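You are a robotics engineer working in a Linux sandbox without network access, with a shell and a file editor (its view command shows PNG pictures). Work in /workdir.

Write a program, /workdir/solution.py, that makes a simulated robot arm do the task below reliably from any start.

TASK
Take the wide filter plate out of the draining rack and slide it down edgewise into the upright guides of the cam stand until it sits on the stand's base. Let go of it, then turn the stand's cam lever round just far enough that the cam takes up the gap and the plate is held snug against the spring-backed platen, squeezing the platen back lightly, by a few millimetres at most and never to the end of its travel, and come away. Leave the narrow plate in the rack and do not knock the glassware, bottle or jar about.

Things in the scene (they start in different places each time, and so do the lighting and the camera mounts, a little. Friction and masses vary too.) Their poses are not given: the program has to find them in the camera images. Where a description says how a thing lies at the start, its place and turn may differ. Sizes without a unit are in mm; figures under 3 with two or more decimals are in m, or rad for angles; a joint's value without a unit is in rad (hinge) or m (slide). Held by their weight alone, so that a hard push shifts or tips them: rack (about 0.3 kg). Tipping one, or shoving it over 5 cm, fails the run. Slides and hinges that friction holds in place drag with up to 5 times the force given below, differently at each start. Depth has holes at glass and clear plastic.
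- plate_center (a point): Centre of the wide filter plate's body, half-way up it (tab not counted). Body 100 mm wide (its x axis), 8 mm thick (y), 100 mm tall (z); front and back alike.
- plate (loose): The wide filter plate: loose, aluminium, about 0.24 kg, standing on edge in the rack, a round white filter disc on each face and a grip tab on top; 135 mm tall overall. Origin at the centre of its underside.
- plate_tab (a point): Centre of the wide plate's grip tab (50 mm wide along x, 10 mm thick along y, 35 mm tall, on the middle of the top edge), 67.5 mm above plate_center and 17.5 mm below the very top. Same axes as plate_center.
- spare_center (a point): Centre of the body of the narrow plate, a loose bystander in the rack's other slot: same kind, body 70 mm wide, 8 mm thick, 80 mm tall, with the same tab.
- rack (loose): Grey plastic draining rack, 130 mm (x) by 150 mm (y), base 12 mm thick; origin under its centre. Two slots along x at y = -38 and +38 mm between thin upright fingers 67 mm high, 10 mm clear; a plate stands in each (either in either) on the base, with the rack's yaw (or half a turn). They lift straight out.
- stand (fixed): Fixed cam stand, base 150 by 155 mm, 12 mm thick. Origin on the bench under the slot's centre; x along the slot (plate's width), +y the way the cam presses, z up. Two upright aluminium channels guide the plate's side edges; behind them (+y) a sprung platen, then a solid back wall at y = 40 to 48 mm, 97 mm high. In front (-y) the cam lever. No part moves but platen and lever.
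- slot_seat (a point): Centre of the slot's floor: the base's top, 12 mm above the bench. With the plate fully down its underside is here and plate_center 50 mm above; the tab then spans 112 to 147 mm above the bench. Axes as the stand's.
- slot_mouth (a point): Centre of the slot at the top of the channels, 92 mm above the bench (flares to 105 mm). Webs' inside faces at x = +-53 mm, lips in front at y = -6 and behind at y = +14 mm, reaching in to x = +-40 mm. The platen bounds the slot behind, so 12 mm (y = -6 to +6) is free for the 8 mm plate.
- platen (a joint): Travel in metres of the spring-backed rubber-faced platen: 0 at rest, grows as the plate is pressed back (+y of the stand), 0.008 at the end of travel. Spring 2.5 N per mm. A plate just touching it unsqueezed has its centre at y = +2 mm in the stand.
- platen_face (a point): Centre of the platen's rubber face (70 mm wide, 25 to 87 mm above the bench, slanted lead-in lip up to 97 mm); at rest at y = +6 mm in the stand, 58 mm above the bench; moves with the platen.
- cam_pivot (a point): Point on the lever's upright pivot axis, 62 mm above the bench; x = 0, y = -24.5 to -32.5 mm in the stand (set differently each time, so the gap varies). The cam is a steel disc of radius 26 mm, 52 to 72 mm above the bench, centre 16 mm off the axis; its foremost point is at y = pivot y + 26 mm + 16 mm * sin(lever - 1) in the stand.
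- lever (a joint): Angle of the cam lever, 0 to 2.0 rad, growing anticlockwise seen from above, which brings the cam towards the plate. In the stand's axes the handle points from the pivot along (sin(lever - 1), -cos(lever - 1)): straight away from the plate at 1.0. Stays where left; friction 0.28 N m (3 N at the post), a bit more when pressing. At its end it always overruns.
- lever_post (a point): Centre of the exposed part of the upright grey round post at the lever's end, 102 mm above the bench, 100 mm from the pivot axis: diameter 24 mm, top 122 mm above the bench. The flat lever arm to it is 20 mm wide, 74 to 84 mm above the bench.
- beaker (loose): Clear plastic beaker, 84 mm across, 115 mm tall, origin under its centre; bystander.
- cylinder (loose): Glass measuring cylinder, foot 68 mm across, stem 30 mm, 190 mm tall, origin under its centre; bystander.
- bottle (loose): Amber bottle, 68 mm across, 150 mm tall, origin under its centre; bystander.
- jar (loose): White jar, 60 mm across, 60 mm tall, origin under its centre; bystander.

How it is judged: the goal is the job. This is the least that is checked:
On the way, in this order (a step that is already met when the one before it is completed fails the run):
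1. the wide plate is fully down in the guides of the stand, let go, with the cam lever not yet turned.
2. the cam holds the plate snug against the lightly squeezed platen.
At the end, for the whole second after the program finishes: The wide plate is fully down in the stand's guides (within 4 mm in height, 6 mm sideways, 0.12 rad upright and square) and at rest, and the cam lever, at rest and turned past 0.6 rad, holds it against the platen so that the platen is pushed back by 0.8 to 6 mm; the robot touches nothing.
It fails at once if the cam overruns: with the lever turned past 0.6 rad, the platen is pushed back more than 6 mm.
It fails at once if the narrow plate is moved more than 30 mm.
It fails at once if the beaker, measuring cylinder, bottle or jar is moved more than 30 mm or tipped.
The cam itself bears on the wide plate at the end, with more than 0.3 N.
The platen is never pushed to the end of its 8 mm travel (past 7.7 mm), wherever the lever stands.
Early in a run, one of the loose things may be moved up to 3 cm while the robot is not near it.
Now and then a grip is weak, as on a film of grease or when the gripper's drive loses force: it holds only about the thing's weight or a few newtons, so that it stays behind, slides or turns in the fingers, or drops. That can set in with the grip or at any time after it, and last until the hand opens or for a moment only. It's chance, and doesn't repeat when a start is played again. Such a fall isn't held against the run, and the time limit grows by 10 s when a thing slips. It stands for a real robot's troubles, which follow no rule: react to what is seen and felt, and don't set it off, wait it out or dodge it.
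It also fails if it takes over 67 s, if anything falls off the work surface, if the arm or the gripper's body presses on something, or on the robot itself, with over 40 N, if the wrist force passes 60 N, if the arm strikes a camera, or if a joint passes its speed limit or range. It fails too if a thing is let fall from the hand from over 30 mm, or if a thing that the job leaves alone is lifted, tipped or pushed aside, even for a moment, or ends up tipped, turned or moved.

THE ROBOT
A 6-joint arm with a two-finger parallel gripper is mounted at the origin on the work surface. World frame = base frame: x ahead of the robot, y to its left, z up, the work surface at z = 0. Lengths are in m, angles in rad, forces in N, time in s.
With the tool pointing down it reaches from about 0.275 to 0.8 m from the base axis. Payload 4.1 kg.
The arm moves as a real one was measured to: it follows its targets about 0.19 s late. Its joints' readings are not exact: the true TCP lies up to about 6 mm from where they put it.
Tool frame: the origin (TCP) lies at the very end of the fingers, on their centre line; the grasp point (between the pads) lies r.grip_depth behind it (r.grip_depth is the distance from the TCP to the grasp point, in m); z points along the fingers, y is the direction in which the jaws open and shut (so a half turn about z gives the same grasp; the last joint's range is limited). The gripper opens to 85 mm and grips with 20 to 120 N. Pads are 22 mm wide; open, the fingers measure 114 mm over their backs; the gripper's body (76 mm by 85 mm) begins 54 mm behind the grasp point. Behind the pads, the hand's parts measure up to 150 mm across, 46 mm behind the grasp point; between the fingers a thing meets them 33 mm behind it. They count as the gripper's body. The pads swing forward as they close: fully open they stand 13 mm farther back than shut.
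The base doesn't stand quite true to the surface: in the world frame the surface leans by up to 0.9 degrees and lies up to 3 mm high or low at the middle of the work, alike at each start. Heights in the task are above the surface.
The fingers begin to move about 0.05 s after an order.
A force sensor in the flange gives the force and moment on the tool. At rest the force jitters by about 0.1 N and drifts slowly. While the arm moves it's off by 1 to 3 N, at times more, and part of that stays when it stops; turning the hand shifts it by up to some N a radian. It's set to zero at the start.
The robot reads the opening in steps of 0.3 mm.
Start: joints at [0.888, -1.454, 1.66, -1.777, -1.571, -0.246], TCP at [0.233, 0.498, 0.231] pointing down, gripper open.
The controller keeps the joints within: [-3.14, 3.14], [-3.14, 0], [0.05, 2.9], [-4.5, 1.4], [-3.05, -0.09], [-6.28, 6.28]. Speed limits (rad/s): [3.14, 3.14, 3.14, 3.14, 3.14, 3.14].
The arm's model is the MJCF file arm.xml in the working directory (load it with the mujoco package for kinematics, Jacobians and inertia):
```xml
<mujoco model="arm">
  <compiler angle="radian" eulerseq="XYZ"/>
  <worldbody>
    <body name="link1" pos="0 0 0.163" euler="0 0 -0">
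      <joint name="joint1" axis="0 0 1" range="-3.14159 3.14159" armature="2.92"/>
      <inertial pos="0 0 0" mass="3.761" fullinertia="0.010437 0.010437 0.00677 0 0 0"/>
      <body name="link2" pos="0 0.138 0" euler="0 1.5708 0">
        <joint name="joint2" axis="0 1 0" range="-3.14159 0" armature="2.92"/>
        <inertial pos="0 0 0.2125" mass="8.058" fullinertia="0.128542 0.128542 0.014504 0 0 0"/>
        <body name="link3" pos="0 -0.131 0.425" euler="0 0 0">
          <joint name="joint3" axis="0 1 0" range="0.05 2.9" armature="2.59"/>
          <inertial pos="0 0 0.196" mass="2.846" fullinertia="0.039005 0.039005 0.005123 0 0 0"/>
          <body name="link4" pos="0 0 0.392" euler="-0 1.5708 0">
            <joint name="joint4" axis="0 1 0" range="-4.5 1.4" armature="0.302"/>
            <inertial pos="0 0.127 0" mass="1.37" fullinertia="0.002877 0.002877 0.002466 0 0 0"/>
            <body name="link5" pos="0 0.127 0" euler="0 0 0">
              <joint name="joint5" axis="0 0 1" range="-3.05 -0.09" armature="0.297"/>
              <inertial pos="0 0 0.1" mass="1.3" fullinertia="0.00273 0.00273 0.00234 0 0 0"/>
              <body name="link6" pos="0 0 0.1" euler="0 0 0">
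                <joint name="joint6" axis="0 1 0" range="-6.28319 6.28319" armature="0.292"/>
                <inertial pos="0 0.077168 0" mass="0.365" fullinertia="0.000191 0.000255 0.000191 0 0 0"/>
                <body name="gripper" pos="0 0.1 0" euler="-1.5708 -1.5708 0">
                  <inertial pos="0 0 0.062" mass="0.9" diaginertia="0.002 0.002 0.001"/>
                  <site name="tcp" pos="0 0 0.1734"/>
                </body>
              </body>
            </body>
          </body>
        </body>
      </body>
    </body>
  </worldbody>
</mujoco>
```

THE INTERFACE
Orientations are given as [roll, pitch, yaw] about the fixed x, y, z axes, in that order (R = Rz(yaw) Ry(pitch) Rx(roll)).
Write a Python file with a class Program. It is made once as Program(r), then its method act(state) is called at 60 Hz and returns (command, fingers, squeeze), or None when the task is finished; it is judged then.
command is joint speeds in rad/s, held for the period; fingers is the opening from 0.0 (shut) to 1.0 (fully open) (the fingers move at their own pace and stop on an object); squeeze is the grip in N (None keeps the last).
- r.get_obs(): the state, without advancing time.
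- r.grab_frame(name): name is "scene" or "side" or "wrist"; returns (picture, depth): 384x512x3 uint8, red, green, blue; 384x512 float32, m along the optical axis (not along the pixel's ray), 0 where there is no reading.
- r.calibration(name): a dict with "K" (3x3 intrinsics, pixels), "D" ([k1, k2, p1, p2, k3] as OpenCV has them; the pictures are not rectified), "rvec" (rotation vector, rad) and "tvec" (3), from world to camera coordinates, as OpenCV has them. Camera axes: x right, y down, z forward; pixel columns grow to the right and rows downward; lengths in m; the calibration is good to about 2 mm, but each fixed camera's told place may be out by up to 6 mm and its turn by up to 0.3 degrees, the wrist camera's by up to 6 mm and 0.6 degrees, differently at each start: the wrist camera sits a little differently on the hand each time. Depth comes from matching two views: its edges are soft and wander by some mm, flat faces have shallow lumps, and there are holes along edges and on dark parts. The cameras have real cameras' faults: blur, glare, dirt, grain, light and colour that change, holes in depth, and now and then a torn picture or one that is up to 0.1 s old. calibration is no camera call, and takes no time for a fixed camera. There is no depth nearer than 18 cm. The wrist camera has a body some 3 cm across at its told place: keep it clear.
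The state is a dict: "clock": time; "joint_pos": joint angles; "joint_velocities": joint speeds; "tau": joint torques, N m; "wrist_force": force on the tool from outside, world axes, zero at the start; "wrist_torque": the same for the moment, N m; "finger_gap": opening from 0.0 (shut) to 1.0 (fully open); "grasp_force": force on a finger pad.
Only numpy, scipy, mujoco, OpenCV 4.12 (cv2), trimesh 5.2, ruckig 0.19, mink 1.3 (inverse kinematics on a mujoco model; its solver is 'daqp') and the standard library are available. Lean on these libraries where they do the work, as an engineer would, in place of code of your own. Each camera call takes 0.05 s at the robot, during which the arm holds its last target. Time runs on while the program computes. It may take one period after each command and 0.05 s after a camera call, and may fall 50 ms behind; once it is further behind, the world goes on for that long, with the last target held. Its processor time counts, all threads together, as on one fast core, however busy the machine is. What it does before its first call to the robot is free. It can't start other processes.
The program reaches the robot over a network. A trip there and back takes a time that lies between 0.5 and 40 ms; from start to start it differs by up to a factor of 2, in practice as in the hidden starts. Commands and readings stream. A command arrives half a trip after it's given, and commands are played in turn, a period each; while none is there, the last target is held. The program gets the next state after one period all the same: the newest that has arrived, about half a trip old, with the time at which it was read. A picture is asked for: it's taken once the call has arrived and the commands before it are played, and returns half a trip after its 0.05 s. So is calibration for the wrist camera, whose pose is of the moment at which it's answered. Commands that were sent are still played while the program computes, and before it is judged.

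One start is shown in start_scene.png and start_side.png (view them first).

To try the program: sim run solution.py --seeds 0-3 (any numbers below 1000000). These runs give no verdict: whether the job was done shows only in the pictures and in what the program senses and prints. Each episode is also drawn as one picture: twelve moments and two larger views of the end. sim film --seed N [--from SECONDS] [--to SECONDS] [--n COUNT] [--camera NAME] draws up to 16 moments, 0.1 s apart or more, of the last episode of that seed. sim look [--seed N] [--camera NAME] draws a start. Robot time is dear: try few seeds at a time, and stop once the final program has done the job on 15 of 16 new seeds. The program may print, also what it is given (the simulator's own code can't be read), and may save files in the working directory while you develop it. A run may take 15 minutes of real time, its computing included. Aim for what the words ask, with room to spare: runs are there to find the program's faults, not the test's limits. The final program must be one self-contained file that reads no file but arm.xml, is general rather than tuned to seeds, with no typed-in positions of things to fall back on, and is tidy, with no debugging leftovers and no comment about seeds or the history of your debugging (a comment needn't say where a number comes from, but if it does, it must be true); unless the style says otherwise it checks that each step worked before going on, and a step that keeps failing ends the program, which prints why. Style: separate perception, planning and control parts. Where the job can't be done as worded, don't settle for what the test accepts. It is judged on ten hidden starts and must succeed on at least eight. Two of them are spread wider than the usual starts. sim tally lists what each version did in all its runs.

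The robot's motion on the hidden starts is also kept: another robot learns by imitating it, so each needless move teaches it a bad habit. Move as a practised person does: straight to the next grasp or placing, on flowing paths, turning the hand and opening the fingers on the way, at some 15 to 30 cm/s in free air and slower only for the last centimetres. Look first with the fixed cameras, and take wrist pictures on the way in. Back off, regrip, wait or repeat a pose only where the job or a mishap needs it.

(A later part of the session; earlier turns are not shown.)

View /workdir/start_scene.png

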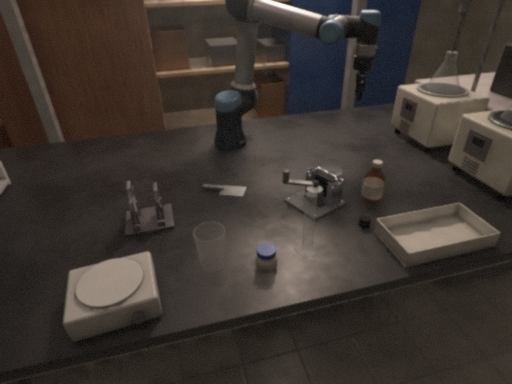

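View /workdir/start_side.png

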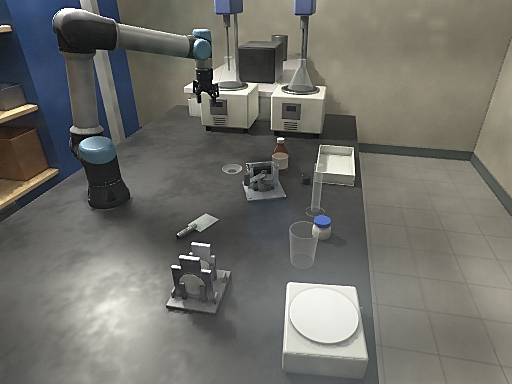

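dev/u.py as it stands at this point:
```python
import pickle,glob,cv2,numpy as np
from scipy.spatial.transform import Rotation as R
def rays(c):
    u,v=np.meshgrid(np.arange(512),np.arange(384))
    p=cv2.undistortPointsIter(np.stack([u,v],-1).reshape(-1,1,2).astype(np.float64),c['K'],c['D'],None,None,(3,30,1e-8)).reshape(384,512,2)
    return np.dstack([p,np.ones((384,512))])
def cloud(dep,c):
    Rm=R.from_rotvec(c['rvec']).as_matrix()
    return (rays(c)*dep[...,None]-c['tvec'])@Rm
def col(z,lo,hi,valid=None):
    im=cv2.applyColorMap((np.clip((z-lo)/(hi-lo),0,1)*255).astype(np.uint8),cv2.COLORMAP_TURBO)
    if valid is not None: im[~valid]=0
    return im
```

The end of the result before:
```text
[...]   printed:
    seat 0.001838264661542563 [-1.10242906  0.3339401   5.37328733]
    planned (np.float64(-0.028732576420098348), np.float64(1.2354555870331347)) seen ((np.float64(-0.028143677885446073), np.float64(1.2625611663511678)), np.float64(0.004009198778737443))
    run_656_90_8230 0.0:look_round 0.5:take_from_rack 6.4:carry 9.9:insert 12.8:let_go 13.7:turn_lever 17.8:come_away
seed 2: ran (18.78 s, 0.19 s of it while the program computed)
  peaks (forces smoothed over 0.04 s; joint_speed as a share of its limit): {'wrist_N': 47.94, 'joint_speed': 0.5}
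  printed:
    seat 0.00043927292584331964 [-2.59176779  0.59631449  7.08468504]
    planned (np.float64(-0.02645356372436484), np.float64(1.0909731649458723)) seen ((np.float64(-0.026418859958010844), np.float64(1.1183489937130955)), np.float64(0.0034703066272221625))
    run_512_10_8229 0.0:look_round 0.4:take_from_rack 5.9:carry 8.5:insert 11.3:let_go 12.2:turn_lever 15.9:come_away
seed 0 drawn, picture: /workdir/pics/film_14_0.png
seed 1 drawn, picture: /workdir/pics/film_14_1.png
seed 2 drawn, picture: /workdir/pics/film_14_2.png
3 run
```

```bash
cd /workdir; cat > dev/show.py <<'E'
import sys; sys.path.insert(0,'/workdir')
import pickle,glob,numpy as np,solution as S,cv2
from u import col
np.set_printoptions(precision=1,suppress=True,linewidth=220)
def load(n): return pickle.load(open(sorted(glob.glob(f'data/*{n}*'))[-1],'rb'))
def fmt(x):
    if isinstance(x,np.ndarray) and x.shape==(4,4): return str(S.coordinates(x)*1e3)
    if isinstance(x,(tuple,list)): return '('+', '.join(fmt(y) for y in x)+')'
    if isinstance(x,float): return '%.1f'%(x*1e3)
    return str(x)
def calls(d):
    for t,n,a,k,o,c in d['calls']:
        v=[x for x in a if isinstance(x,tuple) and isinstance(x[0],str)]
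        print('%.2f'%t,n,'drift %.1f'%(v[0][3]*1e3) if v else '',fmt(o),'cpu %.3f'%c)
def trace(d,t0,t1,k=3):
    A=S.Arm();A.bench=d['bench']
    for st,ph,q,op,F in d['log'][::k]:
        if t0<=st['clock']<=t1:
            p=S.coordinates(A.hand_pose(st['joint_pos']));c=S.coordinates(A.hand_pose(q))
            print('%.2f'%st['clock'],ph[-14:],p[:4]*1e3,(c-p)[:3]*1e3,'F',st['wrist_force'],'M',st['wrist_torque']*10,'gap %.1f g %.0f'%(st['finger_gap']*85,st['grasp_force']))
def frames(d,out='pics/a.png'):
    ims=[np.vstack([f[0][...,::-1],col(f[1],.15,.45,f[1]>0)]) for n,f,a,b in d['frames'] if n=='wrist'][1:9];ims+=[ims[0]*0]*(-len(ims)%4)
    cv2.imwrite(out,np.vstack([np.hstack(ims[i:i+4]) for i in range(0,len(ims),4)]))
if __name__=='__main__':
    d=load(sys.argv[1]);calls(d);frames(d)
    if len(sys.argv)>2: trace(d,*map(float,sys.argv[2:4]),*map(int,sys.argv[4:]))
E
python dev/show.py 8228; cp pics/a.png pics/b.png; python dev/show.py 8230 4 20 5
```

View /workdir/pics/a.png

View /workdir/pics/b.png

```text
0.00 calibrate_wrist  True cpu 0.064
0.00 survey  ([ 495.  -160.     0.  -523.6    0.     0. ], [ 665.    40.     0.  -261.8    0.     0. ]) cpu 0.382
3.20 find_rack drift 20.4 None cpu 0.044
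3.64 find_rack drift 1.0 None cpu 0.037
3.73 find_rack drift 0.3 None cpu 0.030
3.83 find_rack drift 0.1 None cpu 0.044
3.93 find_rack drift 0.0 None cpu 0.042
4.03 find_rack drift 0.0 None cpu 0.032
0.00 calibrate_wrist  True cpu 0.066
0.00 survey  ([  610.   -340.      0.  -3010.7     0.      0. ], [655.   90.    0.  392.7   0.    0. ]) cpu 0.448
4.28 find_rack drift 19.7 ([  614.   -351.1     2.2 -3085.9     2.8     8.3], [  616.3  -388.6    14.5 -3089.9     2.8     8.3]) cpu 0.036
5.07 find_rack drift 1.3 ([  607.2  -338.3     5.4 -3074.5     2.4     8.5], [  609.6  -376.     17.8 -3075.9     2.4     8.5]) cpu 0.032
6.38 tallest_between  140.0 cpu 0.007
9.13 find_stand drift 22.5 ([654.6  89.7   4.8 439.7  -4.7  -7. ], -28.8, 80.3) cpu 0.028
9.65 find_stand drift 2.1 ([655.5  90.5   1.6 443.1  -5.8  -7.9], -28.8, 91.5) cpu 0.032
9.94 find_stand drift 0.7 ([655.5  89.9   3.3 433.4  -5.4  -7. ], -28.7, 89.6) cpu 0.036
13.68 find_stand drift 1.8 ([655.3  89.7   4.7 431.7  -4.7  -6.7], -28.8, 84.2) cpu 0.020
19.24 find_stand drift 0.1 ([652.   87.5   3.9 433.   -4.8 -10.8], -28.1, 1262.6) cpu 0.024
4.08 take_from_rack [ 578.2 -292.2  240.5  135.2] [ 23.8 -56.1  -6.9] F [-4.   0.9  0. ] M [-0.1 -0.  -0.1] gap 50.0 g 0
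4.16 take_from_rack [ 587.5 -313.2  239.3  132.7] [ 20.8 -49.3 -10.7] F [-2.9 -0.   1.2] M [-0.6 -0.1 -0. ] gap 50.0 g 0
4.24 take_from_rack [ 595.9 -332.7  236.3  131.5] [ 16.5 -39.1 -12.7] F [-3.4 -0.8 -0.2] M [-1.  -0.3 -0. ] gap 50.0 g 0
4.42 take_from_rack [ 608.3 -362.2  227.1  130.6] [  5.9 -14.2  -8.5] F [-2.9 -1.6  0.2] M [-1.7 -0.6 -0.1] gap 50.0 g 0
4.50 take_from_rack [ 611.  -368.7  224.1  130.6] [  3.6  -9.3 -10.6] F [-3.3  0.1  1.1] M [-0.6 -0.2 -0.1] gap 50.0 g 0
4.58 take_from_rack [ 612.8 -373.   220.9  129.6] [  2.1  -5.9 -12.4] F [-3.2 -0.7  1.2] M [-0.6 -0.2 -0. ] gap 50.0 g 0
4.67 take_from_rack [ 613.8 -375.8  216.7  123.8] [  1.4  -5.5 -13.1] F [-3.1 -0.7 -0.1] M [-0.4 -0.1 -0.1] gap 50.0 g 0
4.75 take_from_rack [ 614.5 -377.7  212.1  110.8] [  1.   -7.1 -13.5] F [-3.1  0.2  1.1] M [-0.1 -0.1 -0.1] gap 50.0 g 0
4.83 take_from_rack [ 614.9 -379.9  207.3   92.6] [  0.9  -7.4 -13.7] F [-3.7  0.2  0.9] M [ 0.  -0.1 -0.2] gap 50.0 g 0
4.92 take_from_rack [ 615.3 -382.6  202.4   75. ] [  0.7  -5.2 -13.7] F [-4.2  0.1 -0.1] M [-0.2  0.  -0.1] gap 50.0 g 0
5.00 take_from_rack [ 615.5 -385.   197.3   63. ] [  0.5  -2.7 -11.8] F [-4.5 -0.9  1. ] M [-0.3  0.  -0.2] gap 50.0 g 0
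5.17 take_from_rack [ 615.9 -387.2  188.8   53.9] [ 0.1 -0.5 -3.8] F [-4.  -0.2  0.6] M [-0.3 -0.1 -0.1] gap 50.0 g 0
5.25 take_from_rack [ 615.9 -387.5  186.6   52.7] [-0.5  0.8 -2.1] F [-4.   0.4 -0.3] M [-0.1 -0.1 -0. ] gap 48.8 g 0
5.33 take_from_rack [ 615.9 -387.6  185.7   52.5] [-2.3  4.4 -4.4] F [-4.   0.1  0.4] M [-0.3 -0.2 -0.1] gap 36.9 g 0
5.42 take_from_rack [ 615.5 -386.8  184.8   54.2] [ -4.3   8.  -11.3] F [-3.5 -0.7  0.4] M [-0.5 -0.3 -0.2] gap 34.1 g 0
5.50 take_from_rack [ 614.4 -384.8  182.5   57.3] [ -4.8   8.9 -20. ] F [-3.7 -1.2  1. ] M [-0.3 -0.1 -0.2] gap 34.1 g 0
5.58 take_from_rack [ 612.8 -381.6  177.2   60.6] [ -3.5   6.4 -26.4] F [-3.4 -0.2  0.8] M [-0.   0.  -0.3] gap 34.1 g 0
5.67 take_from_rack [ 611.3 -378.6  168.9   63.2] [ -2.    3.4 -29.7] F [-3.6 -0.7  0.6] M [ 0.2  0.2 -0.3] gap 34.1 g 0
5.75 take_from_rack [ 610.3 -376.8  158.7   64.7] [ -1.    1.6 -30.4] F [-3.6  1.5  0.2] M [ 0.1  0.1 -0.2] gap 34.1 g 0
5.83 take_from_rack [ 609.9 -376.   147.7   65.3] [ -0.5   0.8 -26.8] F [-3.6 -0.1  0.6] M [ 0.   0.  -0.1] gap 34.1 g 0
5.92 take_from_rack [ 609.6 -375.6  136.9   65.6] [ -0.3   0.4 -18.8] F [-4.7  0.5 -0.4] M [-0.   0.  -0.2] gap 34.1 g 0
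6.00 take_from_rack [ 609.4 -375.3  128.1   65.6] [ -0.1   0.1 -10.4] F [-4.9 -1.3  0.4] M [-0.1  0.  -0.2] gap 34.1 g 0
6.08 take_from_rack [ 609.3 -375.2  122.5   65.7] [ 0.   0.  -4.8] F [-3.  -0.6  0.5] M [-0.  -0.1 -0.2] gap 34.1 g 0
6.17 take_from_rack [ 609.3 -375.2  119.8   65.7] [ 0.   0.  -2.1] F [-4.  -0.5  0. ] M [-0.1 -0.  -0.2] gap 32.5 g 0
6.25 take_from_rack [ 609.3 -375.2  118.6   65.7] [ 0.  -0.  -0.8] F [-4.1  0.2  0.6] M [-0.   0.  -0.2] gap 20.6 g 0
6.33 take_from_rack [ 609.3 -375.2  118.1   65.7] [-0.   0.  -0.4] F [-3.5 -1.9  3.9] M [-2.4  0.8 -0.1] gap 9.1 g 61
6.42 carry [ 609.4 -375.3  118.2   65.7] [-0.1  0.1 -0.4] F [-4.5  0.   3.8] M [ 0.9  1.6 -0.2] gap 9.1 g 61
6.50 carry [ 609.4 -375.3  118.2   65.7] [-0.1  0.1  1.5] F [-4.7  0.2  4.1] M [ 1.4  2.2 -0.2] gap 9.1 g 61
6.58 carry [ 609.4 -375.3  118.3   65.7] [-0.1  0.1  7.6] F [-3.8 -0.5  0.5] M [-1.1 -0.7 -0.1] gap 9.1 g 60
6.67 carry [ 609.2 -375.   119.    65.7] [ 0.1 -0.2 17.8] F [-4.3 -0.4 -2.3] M [-0.   0.1 -0.2] gap 9.1 g 60
6.75 carry [ 609.1 -375.   122.9   65.7] [ 0.2 -0.2 29. ] F [-3.5 -0.3 -3.3] M [-0.1  0.  -0.2] gap 9.1 g 60
6.83 carry [ 609.1 -375.   130.8   65.7] [ 0.2 -0.2 37.7] F [-4.3  0.3 -5.6] M [-0.1  0.1 -0.1] gap 9.1 g 60
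6.92 carry [ 609.2 -375.1  142.6   65.7] [ 0.1 -0.1 42.6] F [-5.3  0.6 -4. ] M [-0.1  0.1 -0.2] gap 9.1 g 60
7.00 carry [ 609.4 -375.2  157.    65.7] [-0.1  0.1 44.8] F [-4.2 -0.6 -3.2] M [-0.1  0.  -0.2] gap 9.1 g 60
7.08 carry [ 609.5 -375.3  172.7   65.7] [-0.2  0.1 45.8] F [-4.1  0.1 -2.4] M [-0.1  0.  -0.3] gap 9.1 g 60
7.17 carry [ 609.5 -375.4  189.    65.7] [-0.2  0.3 46.1] F [-4.5  1.3 -3.4] M [-0.1  0.1 -0.2] gap 9.1 g 60
7.25 carry [ 609.6 -375.4  205.5   65.7] [-0.1  1.7 44.4] F [-4.1 -0.6 -3.4] M [-0.   0.1 -0.2] gap 9.1 g 60
7.33 carry [ 609.6 -375.3  222.    66.4] [ 0.3  6.8 38.5] F [-4.5 -0.9 -2. ] M [-0.4  0.  -0.1] gap 9.1 g 60
7.42 carry [ 609.7 -374.3  237.4   70.5] [ 1.2 15.7 28.9] F [-4.  -1.2 -2.5] M [-0.9  0.2 -0.2] gap 9.1 g 60
7.50 carry [ 610.  -370.9  250.    80.1] [ 2.4 27.  17.9] F [-3.8 -1.9 -0.8] M [-1.4  0.1 -0.2] gap 9.1 g 60
7.58 carry [ 610.7 -363.7  258.7   93.5] [ 3.6 39.2  9.2] F [-4.4 -1.6 -1.8] M [-1.7  0.2 -0.2] gap 9.1 g 60
7.67 carry [ 611.7 -352.1  263.6  108.5] [ 4.7 50.1  4.4] F [-4.2 -3.8 -2. ] M [-1.8  0.2 -0.2] gap 9.1 g 60
7.75 carry [ 613.4 -336.2  266.   124.1] [ 5.4 57.4  2. ] F [-4.5 -3.4 -0.6] M [-1.4  0.2 -0.2] gap 9.1 g 60
7.83 carry [ 615.4 -316.8  267.   140.1] [ 5.6 61.1  1. ] F [-5.2 -0.1 -0.6] M [-0.9  0.  -0.2] gap 9.1 g 60
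7.92 carry [ 617.7 -295.3  267.5  156.2] [ 5.6 62.8  0.5] F [-5.  -2.  -1.1] M [-0.5 -0.  -0.3] gap 9.1 g 60
8.00 carry [ 619.9 -272.8  267.7  172.3] [ 5.6 63.5  0.3] F [-4.5 -0.2 -1.6] M [-0.3 -0.  -0.2] gap 9.1 g 60
8.08 carry [ 622.2 -249.9  267.8  188.4] [ 5.6 63.8  0.2] F [-4.3 -0.7 -1.9] M [-0.2  0.  -0.3] gap 9.1 g 60
8.17 carry [ 624.5 -226.8  267.8  204.4] [ 5.6 63.9  0.2] F [-2.8 -1.8 -2.6] M [-0.2 -0.1 -0.2] gap 9.1 g 60
8.25 carry [ 626.8 -203.7  267.8  220.5] [ 5.6 64.   0.2] F [-4.9 -0.5 -2.5] M [-0.2 -0.1 -0.2] gap 9.1 g 60
8.33 carry [ 629.  -180.6  267.8  236.5] [ 5.6 64.   0.2] F [-4.3 -1.3 -2.2] M [-0.1 -0.1 -0.2] gap 9.1 g 60
8.42 carry [ 631.3 -157.4  267.8  252.5] [ 5.6 64.   0.2] F [-2.7 -1.  -0.6] M [-0.2 -0.1 -0.2] gap 9.1 g 60
8.50 carry [ 633.6 -134.2  267.8  268.5] [ 5.7 64.1  0.2] F [-2.9 -0.9 -3.2] M [-0.2 -0.1 -0.2] gap 9.1 g 60
8.58 carry [ 635.9 -111.1  267.8  284.5] [ 5.7 64.1  0.2] F [-2.9  0.4 -3. ] M [-0.2 -0.2 -0.2] gap 9.1 g 60
8.67 carry [638.1 -87.9 267.8 300.5] [ 5.7 64.1  0.2] F [-4.1 -0.4 -3.2] M [-0.2 -0.1 -0.2] gap 9.1 g 60
8.75 carry [640.4 -64.7 267.7 316.6] [ 5.7 64.1  0.3] F [-2.2 -1.1 -2.4] M [-0.2 -0.2 -0.1] gap 9.1 g 60
8.83 carry [642.7 -41.6 267.8 332.6] [ 5.7 64.1  0.2] F [-1.9 -1.9 -2.4] M [-0.3 -0.3 -0.2] gap 9.1 g 60
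8.92 carry [645.  -18.4 267.8 348.6] [ 5.6 62.8  0.2] F [-4.9 -0.3 -3.2] M [-0.2 -0.2 -0.1] gap 9.1 g 60
9.00 carry [647.2   4.6 267.8 364.4] [ 5.1 58.1  0.2] F [-3.1 -1.7 -3.3] M [ 0.1 -0.2 -0.1] gap 9.1 g 60
9.08 carry [649.4  26.8 267.8 377.6] [ 4.3 49.5  0.2] F [-2.2 -1.4 -2.6] M [ 0.6 -0.3 -0.2] gap 9.1 g 60
9.25 carry [652.6  62.9 267.7 390. ] [ 1.8 22.2  0.1] F [-1.7  0.9 -1.8] M [ 2.4 -0.6 -0.2] gap 9.1 g 60
9.33 carry [653.4  72.8 267.7 392. ] [ 0.6 16.5 -1.6] F [-2.7 -0.8 -2. ] M [ 0.6 -0.2 -0.1] gap 9.1 g 60
9.42 carry [653.9  79.7 267.5 393.1] [-0.3 10.6 -5.4] F [-2.8 -0.3 -2.6] M [ 0.3 -0.2 -0.1] gap 9.1 g 60
9.50 carry [654.   84.9 266.4 397.7] [-0.5  5.5 -8.4] F [-2.6 -0.5 -2.3] M [ 0.7 -0.3 -0.2] gap 9.1 g 60
9.58 carry [653.8  87.9 263.8 407.5] [ -0.5   2.6 -10. ] F [-2.8  0.3 -1. ] M [ 0.5 -0.3 -0.1] gap 9.1 g 60
9.76 carry [653.4  90.1 256.2 430.3] [-0.1  0.5 -6.5] F [-2.5 -0.7 -1.7] M [-0.  -0.2 -0. ] gap 9.1 g 60
9.84 carry [653.2  90.3 253.3 435.4] [ 0.5  0.8 -7.8] F [-2.4 -0.9 -1.6] M [-0.  -0.2 -0.1] gap 9.1 g 60
9.93 carry [653.3  90.5 250.9 437.9] [ 0.5  0.9 -9.6] F [-2.8 -0.6 -1.9] M [-0.1 -0.1 -0. ] gap 9.1 g 60
10.09 insert [653.6  91.2 244.4 441.6] [ 0.3 -0.1 -7.1] F [-1.7 -0.5 -2.3] M [-0.  -0.2 -0. ] gap 9.1 g 60
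10.18 insert [653.7  91.3 242.1 442.3] [ 0.3 -0.6 -7.7] F [-2.1 -0.3 -1.2] M [ 0.  -0.1 -0.1] gap 9.1 g 60
10.26 insert [653.8  91.1 239.2 441.1] [ 0.3 -0.4 -7.8] F [-1.9 -0.8 -1.3] M [ 0.  -0.1 -0.1] gap 9.1 g 60
10.34 insert [653.8  90.9 236.3 438.2] [ 0.2 -0.3 -8.2] F [-1.8 -1.1 -1.7] M [-0.1 -0.1 -0. ] gap 9.1 g 60
10.43 insert [653.9  90.8 233.4 435.8] [ 0.1 -0.1 -8.6] F [-2.4 -0.6 -1.4] M [-0.1 -0.2  0. ] gap 9.1 g 60
10.51 insert [653.9  90.7 230.2 434.5] [ 0.1 -0.1 -8.8] F [-1.6 -0.9 -2. ] M [-0.  -0.2  0.1] gap 9.1 g 60
10.59 insert [653.9  90.7 227.  433.9] [ 0.1 -0.  -8.9] F [-1.9 -0.6 -2.2] M [ 0.  -0.1 -0.1] gap 9.1 g 60
10.68 insert [653.9  90.7 223.7 433.6] [ 0.1 -0.  -8.9] F [-2.8 -1.  -1.9] M [ 0.  -0.1 -0. ] gap 9.1 g 60
10.76 insert [653.9  90.7 220.3 433.5] [ 0.1 -0.  -8.9] F [-2.8 -0.3 -2.5] M [-0.1 -0.1 -0. ] gap 9.1 g 60
10.84 insert [653.9  90.7 217.  433.5] [ 0.1 -0.  -8.9] F [-2.8  0.  -1.5] M [-0.1 -0.1 -0. ] gap 9.1 g 60
10.93 insert [653.9  90.7 213.7 433.4] [ 0.1  0.  -8.9] F [-2.2 -0.6 -2. ] M [-0.1 -0.1 -0.1] gap 9.1 g 60
11.01 insert [653.9  90.7 210.4 433.4] [ 0.1 -0.  -8.9] F [-2.6 -0.8 -2. ] M [-0.1 -0.2 -0.1] gap 9.1 g 60
11.09 insert [653.9  90.7 207.  433.4] [ 0.1  0.  -8.9] F [-3.  -1.  -1.7] M [-0.1 -0.1 -0. ] gap 9.1 g 60
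11.18 insert [653.9  90.7 203.7 433.4] [ 0.1  0.  -8.9] F [-2.7 -0.8 -1.5] M [-0.  -0.2 -0.1] gap 9.1 g 60
11.26 insert [653.9  90.7 200.4 433.4] [ 0.1 -0.  -8.9] F [-2.1 -0.5 -1.7] M [-0.  -0.1 -0.1] gap 9.1 g 60
11.34 insert [653.9  90.7 197.  433.4] [ 0.1 -0.  -8.9] F [-2.5  0.3 -1.8] M [-0.  -0.2  0. ] gap 9.1 g 60
11.43 insert [653.9  90.7 193.7 433.4] [ 0.1 -0.  -8.9] F [-2.2 -0.7 -2.5] M [-0.1 -0.2 -0.1] gap 9.1 g 60
11.51 insert [653.9  90.7 190.4 433.4] [ 0.1 -0.  -9.4] F [-2.  -1.2 -2.4] M [-0.1 -0.1 -0.1] gap 9.1 g 60
11.59 insert [653.9  90.7 187.  433.4] [  0.1   0.  -12.5] F [-3.1 -0.5 -1.9] M [-0.  -0.1 -0. ] gap 9.1 g 60
11.68 insert [654.   90.7 183.2 433.4] [  0.1  -0.  -16.9] F [-2.7 -1.3 -2.1] M [-0.  -0.  -0.1] gap 9.1 g 60
11.76 insert [654.   90.7 178.1 433.4] [  0.  -0. -20.] F [-1.8 -0.8 -1.4] M [-0.  -0.1 -0. ] gap 9.1 g 60
11.84 insert [654.   90.7 171.3 433.4] [  0.   -0.  -21.6] F [-2.6 -1.2 -0.5] M [-0.  -0.1 -0.1] gap 9.1 g 60
11.93 insert [654.   90.7 163.6 433.4] [ -0.   -0.  -22.3] F [-2.  -0.7 -1. ] M [-0.  -0.2 -0.1] gap 9.1 g 60
12.01 insert [654.   90.7 155.5 433.4] [  0.    0.  -22.5] F [-1.  -1.9 -2.1] M [-0.1 -0.1  0. ] gap 9.1 g 60
12.09 insert [654.   90.7 147.3 433.4] [  0.    0.  -22.3] F [-1.5 -0.4 -2.9] M [-0.1 -0.2 -0.1] gap 9.1 g 60
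12.18 insert [654.   90.7 139.1 433.4] [  0.   -0.  -19.3] F [-2.9 -0.2 -1.8] M [-0.  -0.1 -0. ] gap 9.1 g 60
12.26 insert [654.   90.7 131.1 433.4] [  0.1   0.  -12.7] F [-2.4  0.4 -2.1] M [ 0.  -0.1 -0.2] gap 9.1 g 60
12.34 insert [653.8  90.7 124.8 433.4] [ 0.2 -0.  -5.6] F [-1.7 -1.2 -2.8] M [-0.  -0.1 -0.1] gap 9.1 g 60
12.43 insert [653.8  90.7 121.2 433.4] [ 0.2 -0.  -1.8] F [-2.6 -0.8 -1.7] M [-0.1 -0.1  0. ] gap 9.1 g 60
12.51 insert [653.8  90.7 119.8 433.4] [ 0.2 -0.  -1.4] F [-2.7 -0.3 -1.2] M [ 0.  -0.2 -0. ] gap 9.1 g 60
12.59 insert [653.9  90.7 119.3 433.4] [ 0.1 -0.  -1.9] F [-2.3  0.2 -1.4] M [-0.  -0.2  0. ] gap 9.1 g 60
12.68 insert [653.9  90.7 118.7 433.5] [ 0.1 -0.  -2.2] F [-2.4 -0.1 -0.9] M [ 0.  -0.2  0. ] gap 9.1 g 60
12.76 insert [653.9  90.7 117.8 433.5] [ 0.1 -0.  -2.4] F [-3.  -0.4 -1.1] M [-0.1 -0.1 -0. ] gap 9.1 g 60
12.84 let_go [654.   90.7 117.1 433.4] [0. 0. 0.] F [-3.2 -0.1  6.3] M [0.4 3.9 0. ] gap 9.1 g 61
12.93 let_go [654.4  90.7 117.  433.5] [-0.3  0.   0.1] F [-4.6 -0.5 14.1] M [ 0.3  9.3 -0.1] gap 9.1 g 62
13.01 let_go [654.   90.7 116.4 433.4] [ 0.  -0.   0.7] F [-2.5 -1.1  0.5] M [-0.  -0.  -0.1] gap 20.0 g 0
13.09 let_go [654.   90.7 116.7 433.4] [0.  0.  1.7] F [-2.2 -0.3  0.4] M [-0.1  0.  -0. ] gap 32.5 g 0
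13.18 let_go [654.   90.7 117.  433.4] [ 0.  -0.   6.6] F [-2.4 -0.5  0.4] M [-0.  -0.1 -0.1] gap 44.7 g 0
13.26 let_go [654.   90.7 118.1 433.4] [ 0.1 -0.  15.4] F [-2.  -0.1 -0.5] M [-0. -0. -0.] gap 45.9 g 0
13.34 let_go [653.9  90.7 121.5 433.4] [ 0.1 -0.  24.7] F [-1.6 -0.9 -1.2] M [-0.1 -0.  -0. ] gap 45.9 g 0
13.43 let_go [653.9  90.7 128.4 433.4] [ 0.1 -0.  30.5] F [-2.1 -1.  -1.6] M [-0.  0. -0.] gap 45.9 g 0
13.51 let_go [654.   90.7 138.4 433.5] [-0.2 -0.7 30.2] F [-2.6 -0.6 -0.5] M [-0.  -0.  -0.1] gap 45.9 g 0
13.59 let_go [654.2  90.6 149.8 433.7] [-1.3 -4.  24. ] F [-2.9 -1.6 -0.9] M [ 0.   0.  -0.1] gap 45.9 g 0
13.68 turn_lever [654.1  90.  160.1 436.1] [ -3.6 -11.5  14.8] F [-2.  -0.7  0.1] M [ 0.4 -0.1 -0. ] gap 45.9 g 0
13.84 turn_lever [652.4  84.2 171.7 459.5] [ -5.5 -18.6   3.3] F [-2.  -0.3 -0.8] M [-0.1  0.   0. ] gap 45.9 g 0
13.93 turn_lever [651.   80.1 173.6 477.5] [ -8.2 -31.3   1.4] F [-1.9  0.9 -0. ] M [ 1.1 -0.2  0. ] gap 45.9 g 0
14.01 turn_lever [648.7  71.5 174.4 514.1] [ -9.7 -41.7   0.6] F [-1.2 -0.3 -0.1] M [ 1.1 -0.3 -0. ] gap 45.9 g 0
14.09 turn_lever [645.5  58.4 174.7 571.2] [-10.6 -47.1   0.3] F [-1.1  0.8  0.5] M [ 0.8 -0.1  0. ] gap 45.9 g 0
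14.18 turn_lever [642.   42.1 174.9 645.3] [-11.  -46.6   0.1] F [0.1 0.4 2.6] M [ 0.2 -0.1  0.1] gap 45.9 g 0
14.26 turn_lever [638.2  24.8 175.  730.4] [-11.2 -40.5   0. ] F [-1.9 -1.5  2.1] M [-0.3 -0.1  0.1] gap 45.9 g 0
14.34 turn_lever [634.4   8.5 175.  818.4] [-11.  -30.6  -0.5] F [-1.6 -0.6  1.2] M [-0.8 -0.   0.1] gap 45.9 g 0
14.43 turn_lever [630.4  -5.  175.  901. ] [ -9.2 -19.4  -3.8] F [-0.1 -0.5 -0.2] M [-1.1 -0.1  0.1] gap 45.9 g 0
14.51 turn_lever [626.6 -14.4 174.6 970.7] [ -5.7 -10.2 -11.1] F [-0.6  0.7 -0.8] M [-1.   0.1  0. ] gap 45.9 g 0
14.59 turn_lever [ 623.9  -20.   172.4 1023.5] [ -2.9  -4.7 -18.7] F [-0.4  0.3  0.1] M [-0.7  0.2  0.1] gap 45.9 g 0
14.68 turn_lever [ 622.4  -22.7  167.2 1058.2] [ -1.4  -2.  -23.5] F [0.8 0.2 0.7] M [-0.4  0.   0.1] gap 45.9 g 0
14.76 turn_lever [ 621.7  -23.8  159.6 1077.3] [ -0.7  -0.8 -25.9] F [0.6 0.5 0.4] M [-0.2 -0.   0.1] gap 45.9 g 0
14.84 turn_lever [ 621.4  -24.3  150.6 1086.5] [ -0.4  -0.3 -26.9] F [0.2 0.6 1.2] M [-0.1 -0.1  0. ] gap 45.9 g 0
14.93 turn_lever [ 621.2  -24.5  141.  1090.7] [ -0.3  -0.1 -27.3] F [-0.2 -0.5  0.4] M [ 0.1 -0.2  0.1] gap 45.9 g 0
15.01 turn_lever [ 621.2  -24.6  131.2 1092.5] [ -0.2  -0.  -26.8] F [-0.  -1.   1.2] M [ 0.  -0.2  0. ] gap 45.9 g 0
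15.09 turn_lever [ 621.1  -24.7  121.3 1093.2] [ -0.2   0.  -22.9] F [ 0.  -0.7  1.3] M [ 0.  -0.3 -0.1] gap 45.9 g 0
15.18 turn_lever [ 621.1  -24.7  111.9 1093.6] [ -0.1   0.  -15.3] F [ 0.1 -0.1 -0.6] M [-0.1 -0.1 -0.1] gap 45.9 g 0
15.26 turn_lever [ 620.9  -24.7  104.5 1093.7] [ 0.   0.  -8.1] F [ 0.1  0.7 -0.7] M [ 0.  -0.1 -0. ] gap 45.9 g 0
15.34 turn_lever [ 620.9  -24.7  100.2 1093.8] [ 0.   0.  -3.7] F [ 0.2 -0.4 -0.5] M [-0.1 -0.2 -0. ] gap 45.9 g 0
15.43 turn_lever [ 620.9  -24.6   98.  1093.8] [ 0.1 -0.  -1.5] F [ 0.3 -0.4  0.7] M [ 0.  -0.3  0. ] gap 40.0 g 0
15.51 turn_lever [ 620.9  -24.6   97.1 1093.8] [ 0.1 -0.  -0.6] F [-8.8  2.3  6.2] M [ 5.8 22.1 -0.1] gap 27.8 g 4
15.59 turn_lever [ 620.7  -24.6   97.1 1094. ] [ 0.3 -0.1 -0.6] F [-8.3  1.1  9.6] M [ 3.3 22.3  0.7] gap 22.8 g 42
15.68 turn_lever [ 620.7  -24.6   97.1 1094. ] [ 1.  -0.5 -0.6] F [-9.   1.1 10.9] M [ 3.4 24.2  0.7] gap 22.8 g 42
15.76 turn_lever [ 620.8  -24.6   97.  1095.1] [ 3.1 -1.5 -0.6] F [-9.1  1.5 10.7] M [ 3.3 24.4  0.7] gap 22.8 g 42
15.84 turn_lever [ 621.3  -24.9   97.  1101.3] [ 6.7 -3.1 -0.6] F [-9.4  1.  10.7] M [ 3.4 24.5  0.7] gap 22.8 g 42
15.93 turn_lever [ 622.9  -25.6   97.  1118.6] [10.8 -4.6 -0.6] F [-9.3  2.  11. ] M [ 3.9 25.1  0.9] gap 22.8 g 42
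16.01 turn_lever [ 625.8  -27.    97.1 1151.3] [14.1 -5.3 -0.6] F [-9.5  0.8 11.2] M [ 3.6 25.6  1. ] gap 22.8 g 42
16.09 turn_lever [ 630.2  -28.8   97.  1198.5] [16.2 -5.2 -0.5] F [-10.9   1.   10.3] M [ 3.7 26.4  1.4] gap 22.8 g 42
16.18 turn_lever [ 635.6  -30.7   97.  1255.7] [17.4 -4.5 -0.6] F [-11.2   3.7  11.3] M [ 4.3 27.1  1.8] gap 22.8 g 42
16.26 turn_lever [ 641.6  -32.4   97.1 1318.1] [18.  -3.5 -0.6] F [-9.7  3.9 11.3] M [ 5.6 27.9  2.2] gap 22.8 g 42
16.34 turn_lever [ 647.9  -33.7   97.1 1383.1] [18.4 -2.5 -0.6] F [-10.5   4.2  12.2] M [ 8.  28.6  2.6] gap 22.8 g 42
16.43 turn_lever [ 654.4  -34.6   97.1 1449.1] [18.5 -1.4 -0.7] F [-9.7  5.3 12.4] M [10.8 29.8  2.8] gap 22.8 g 42
16.51 turn_lever [ 660.9  -35.1   97.2 1515.5] [18.6 -0.3 -0.7] F [-11.7   6.   11.8] M [13.  31.3  3.1] gap 22.8 g 42
16.59 turn_lever [ 667.5  -35.2   97.2 1582.2] [18.6  0.8 -0.7] F [-11.6   8.6  13.3] M [15.2 33.3  3.3] gap 22.8 g 42
16.68 turn_lever [ 674.1  -34.9   97.2 1648.9] [18.5  1.9 -0.7] F [-11.9   8.9  14.4] M [17.4 35.6  3.6] gap 22.8 g 42
16.76 turn_lever [ 680.7  -34.1   97.3 1715.7] [18.3  2.9 -0.8] F [-12.8  10.6  15.1] M [19.5 38.3  3.7] gap 22.8 g 42
16.84 turn_lever [ 687.2  -32.8   97.3 1782.5] [18.1  4.  -0.8] F [-12.7  11.9  14.4] M [21.6 41.6  4. ] gap 22.8 g 43
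16.93 turn_lever [ 693.6  -31.1   97.3 1849.3] [17.8  5.  -0.8] F [-14.   12.7  17. ] M [23.4 45.2  4.2] gap 22.8 g 43
17.01 turn_lever [ 699.8  -29.    97.3 1916.1] [17.4  6.  -0.8] F [-16.1  13.5  17.5] M [25.1 49.4  4.2] gap 22.8 g 43
17.09 turn_lever [ 705.9  -26.5   97.4 1982.8] [16.5  6.7 -0.9] F [-18.5  14.9  17.5] M [26.7 54.3  4.4] gap 22.8 g 43
17.18 turn_lever [ 711.8  -23.6   97.4 2048.9] [14.4  6.4 -0.9] F [-19.5  16.5  18.2] M [27.7 59.6  4.5] gap 22.8 g 43
17.26 turn_lever [ 717.1  -20.6   97.4 2111. ] [11.1  4.9 -0.9] F [-23.3  15.4  19.2] M [28.8 65.6  4.5] gap 22.8 g 43
17.34 turn_lever [ 721.4  -17.8   97.5 2163. ] [ 7.5  2.6 -1. ] F [-25.3  16.4  19.9] M [29.9 71.9  4.7] gap 22.8 g 43
17.43 turn_lever [ 724.4  -15.7   97.5 2200.2] [ 4.5  0.5 -1. ] F [-26.9  17.5  21.8] M [31.  75.2  4.3] gap 22.8 g 43
17.51 turn_lever [ 726.2  -14.3   97.5 2222.1] [ 2.8 -0.8 -1. ] F [-27.3  18.   22.2] M [31.6 77.7  4.2] gap 22.8 g 43
17.59 turn_lever [ 727.   -13.7   97.5 2233.1] [ 2.  -1.5 -1. ] F [-28.   18.8  22.8] M [32.  78.9  4.1] gap 22.8 g 43
17.68 turn_lever [ 727.4  -13.4   97.5 2238.1] [ 1.6 -1.7 -1. ] F [-28.6  18.5  22.7] M [32.2 79.4  4.1] gap 22.8 g 43
17.76 turn_lever [ 727.5  -13.3   97.5 2240.2] [ 1.4 -1.9 -1. ] F [-28.2  18.8  22.6] M [32.2 78.9  3.9] gap 22.8 g 43
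17.84 come_away [ 727.6  -13.2   97.5 2241.1] [ 1.4 -1.9 -1. ] F [-28.3  19.1  22.8] M [32.3 79.2  3.9] gap 22.8 g 43
17.93 come_away [ 727.6  -13.2   97.5 2241.6] [ 1.3 -1.9 -1. ] F [-28.4  18.8  22.8] M [32.3 79.1  3.9] gap 22.8 g 43
18.01 come_away [ 728.9  -14.7   97.  2240.1] [ 0.  -0.4 -0.5] F [ 1.3  3.9 -0.2] M [-0.4 -0.5 -0.4] gap 33.8 g 0
18.09 come_away [ 728.9  -15.1   96.6 2239.7] [ 0.  -0.1  0.7] F [1.5 3.8 0.2] M [ 0.  -0.2 -0.5] gap 45.9 g 0
18.18 come_away [ 728.9  -15.1   96.5 2239.7] [ 0. -0.  5.] F [1.4 3.9 0.1] M [-0.  -0.2 -0.4] gap 58.1 g 0
18.26 come_away [ 728.9  -15.1   97.2 2239.7] [ 0.1 -0.  13.4] F [ 2.   4.  -0.2] M [-0.  -0.2 -0.5] gap 60.0 g 0
18.34 come_away [ 728.8  -15.1   99.9 2239.7] [ 0.1 -0.  24.4] F [ 2.1  4.3 -0.6] M [-0.1 -0.2 -0.5] gap 60.0 g 0
18.43 come_away [ 728.8  -15.1  106.2 2239.7] [ 0.1 -0.  34.4] F [ 1.5  4.1 -1. ] M [-0.1 -0.2 -0.5] gap 60.0 g 0
18.51 come_away [ 728.9  -15.1  116.5 2239.6] [ 0.  -0.  40.7] F [ 1.   4.3 -0.9] M [-0.1 -0.3 -0.5] gap 60.0 g 0
18.59 come_away [ 729.1  -15.2  130.1 2239.7] [-0.1  0.  43.8] F [ 1.1  4.9 -1.2] M [-0.1 -0.3 -0.5] gap 60.0 g 0
18.68 come_away [ 729.2  -15.2  145.4 2239.7] [-0.3  0.1 45.2] F [ 2.1  2.6 -0.6] M [-0.1 -0.3 -0.5] gap 60.0 g 0
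18.76 come_away [ 729.3  -15.2  161.5 2239.6] [-0.4  0.1 44.9] F [1.6 4.2 0.6] M [-0.1 -0.3 -0.5] gap 60.0 g 0
18.84 come_away [ 729.4  -15.2  177.9 2239.7] [-0.4  0.1 41. ] F [1.3 4.8 0.1] M [-0.1 -0.3 -0.4] gap 60.0 g 0
18.93 come_away [ 729.4  -15.3  193.8 2239.7] [-0.5  0.1 32.8] F [1.7 4.1 0.2] M [-0.  -0.3 -0.5] gap 60.0 g 0
19.01 come_away [ 729.4  -15.2  207.8 2239.7] [-0.5  0.1 21.9] F [ 1.1  3.9 -0.1] M [-0.2 -0.3 -0.4] gap 60.0 g 0
19.09 come_away [ 729.3  -15.2  218.2 2239.7] [-0.4  0.1 11.8] F [ 1.7  3.6 -0.1] M [-0.1 -0.3 -0.5] gap 60.0 g 0
19.18 come_away [ 729.2  -15.2  224.5 2239.7] [-0.3  0.1  5.5] F [0.9 3.3 0.3] M [-0.1 -0.2 -0.5] gap 60.0 g 0
```

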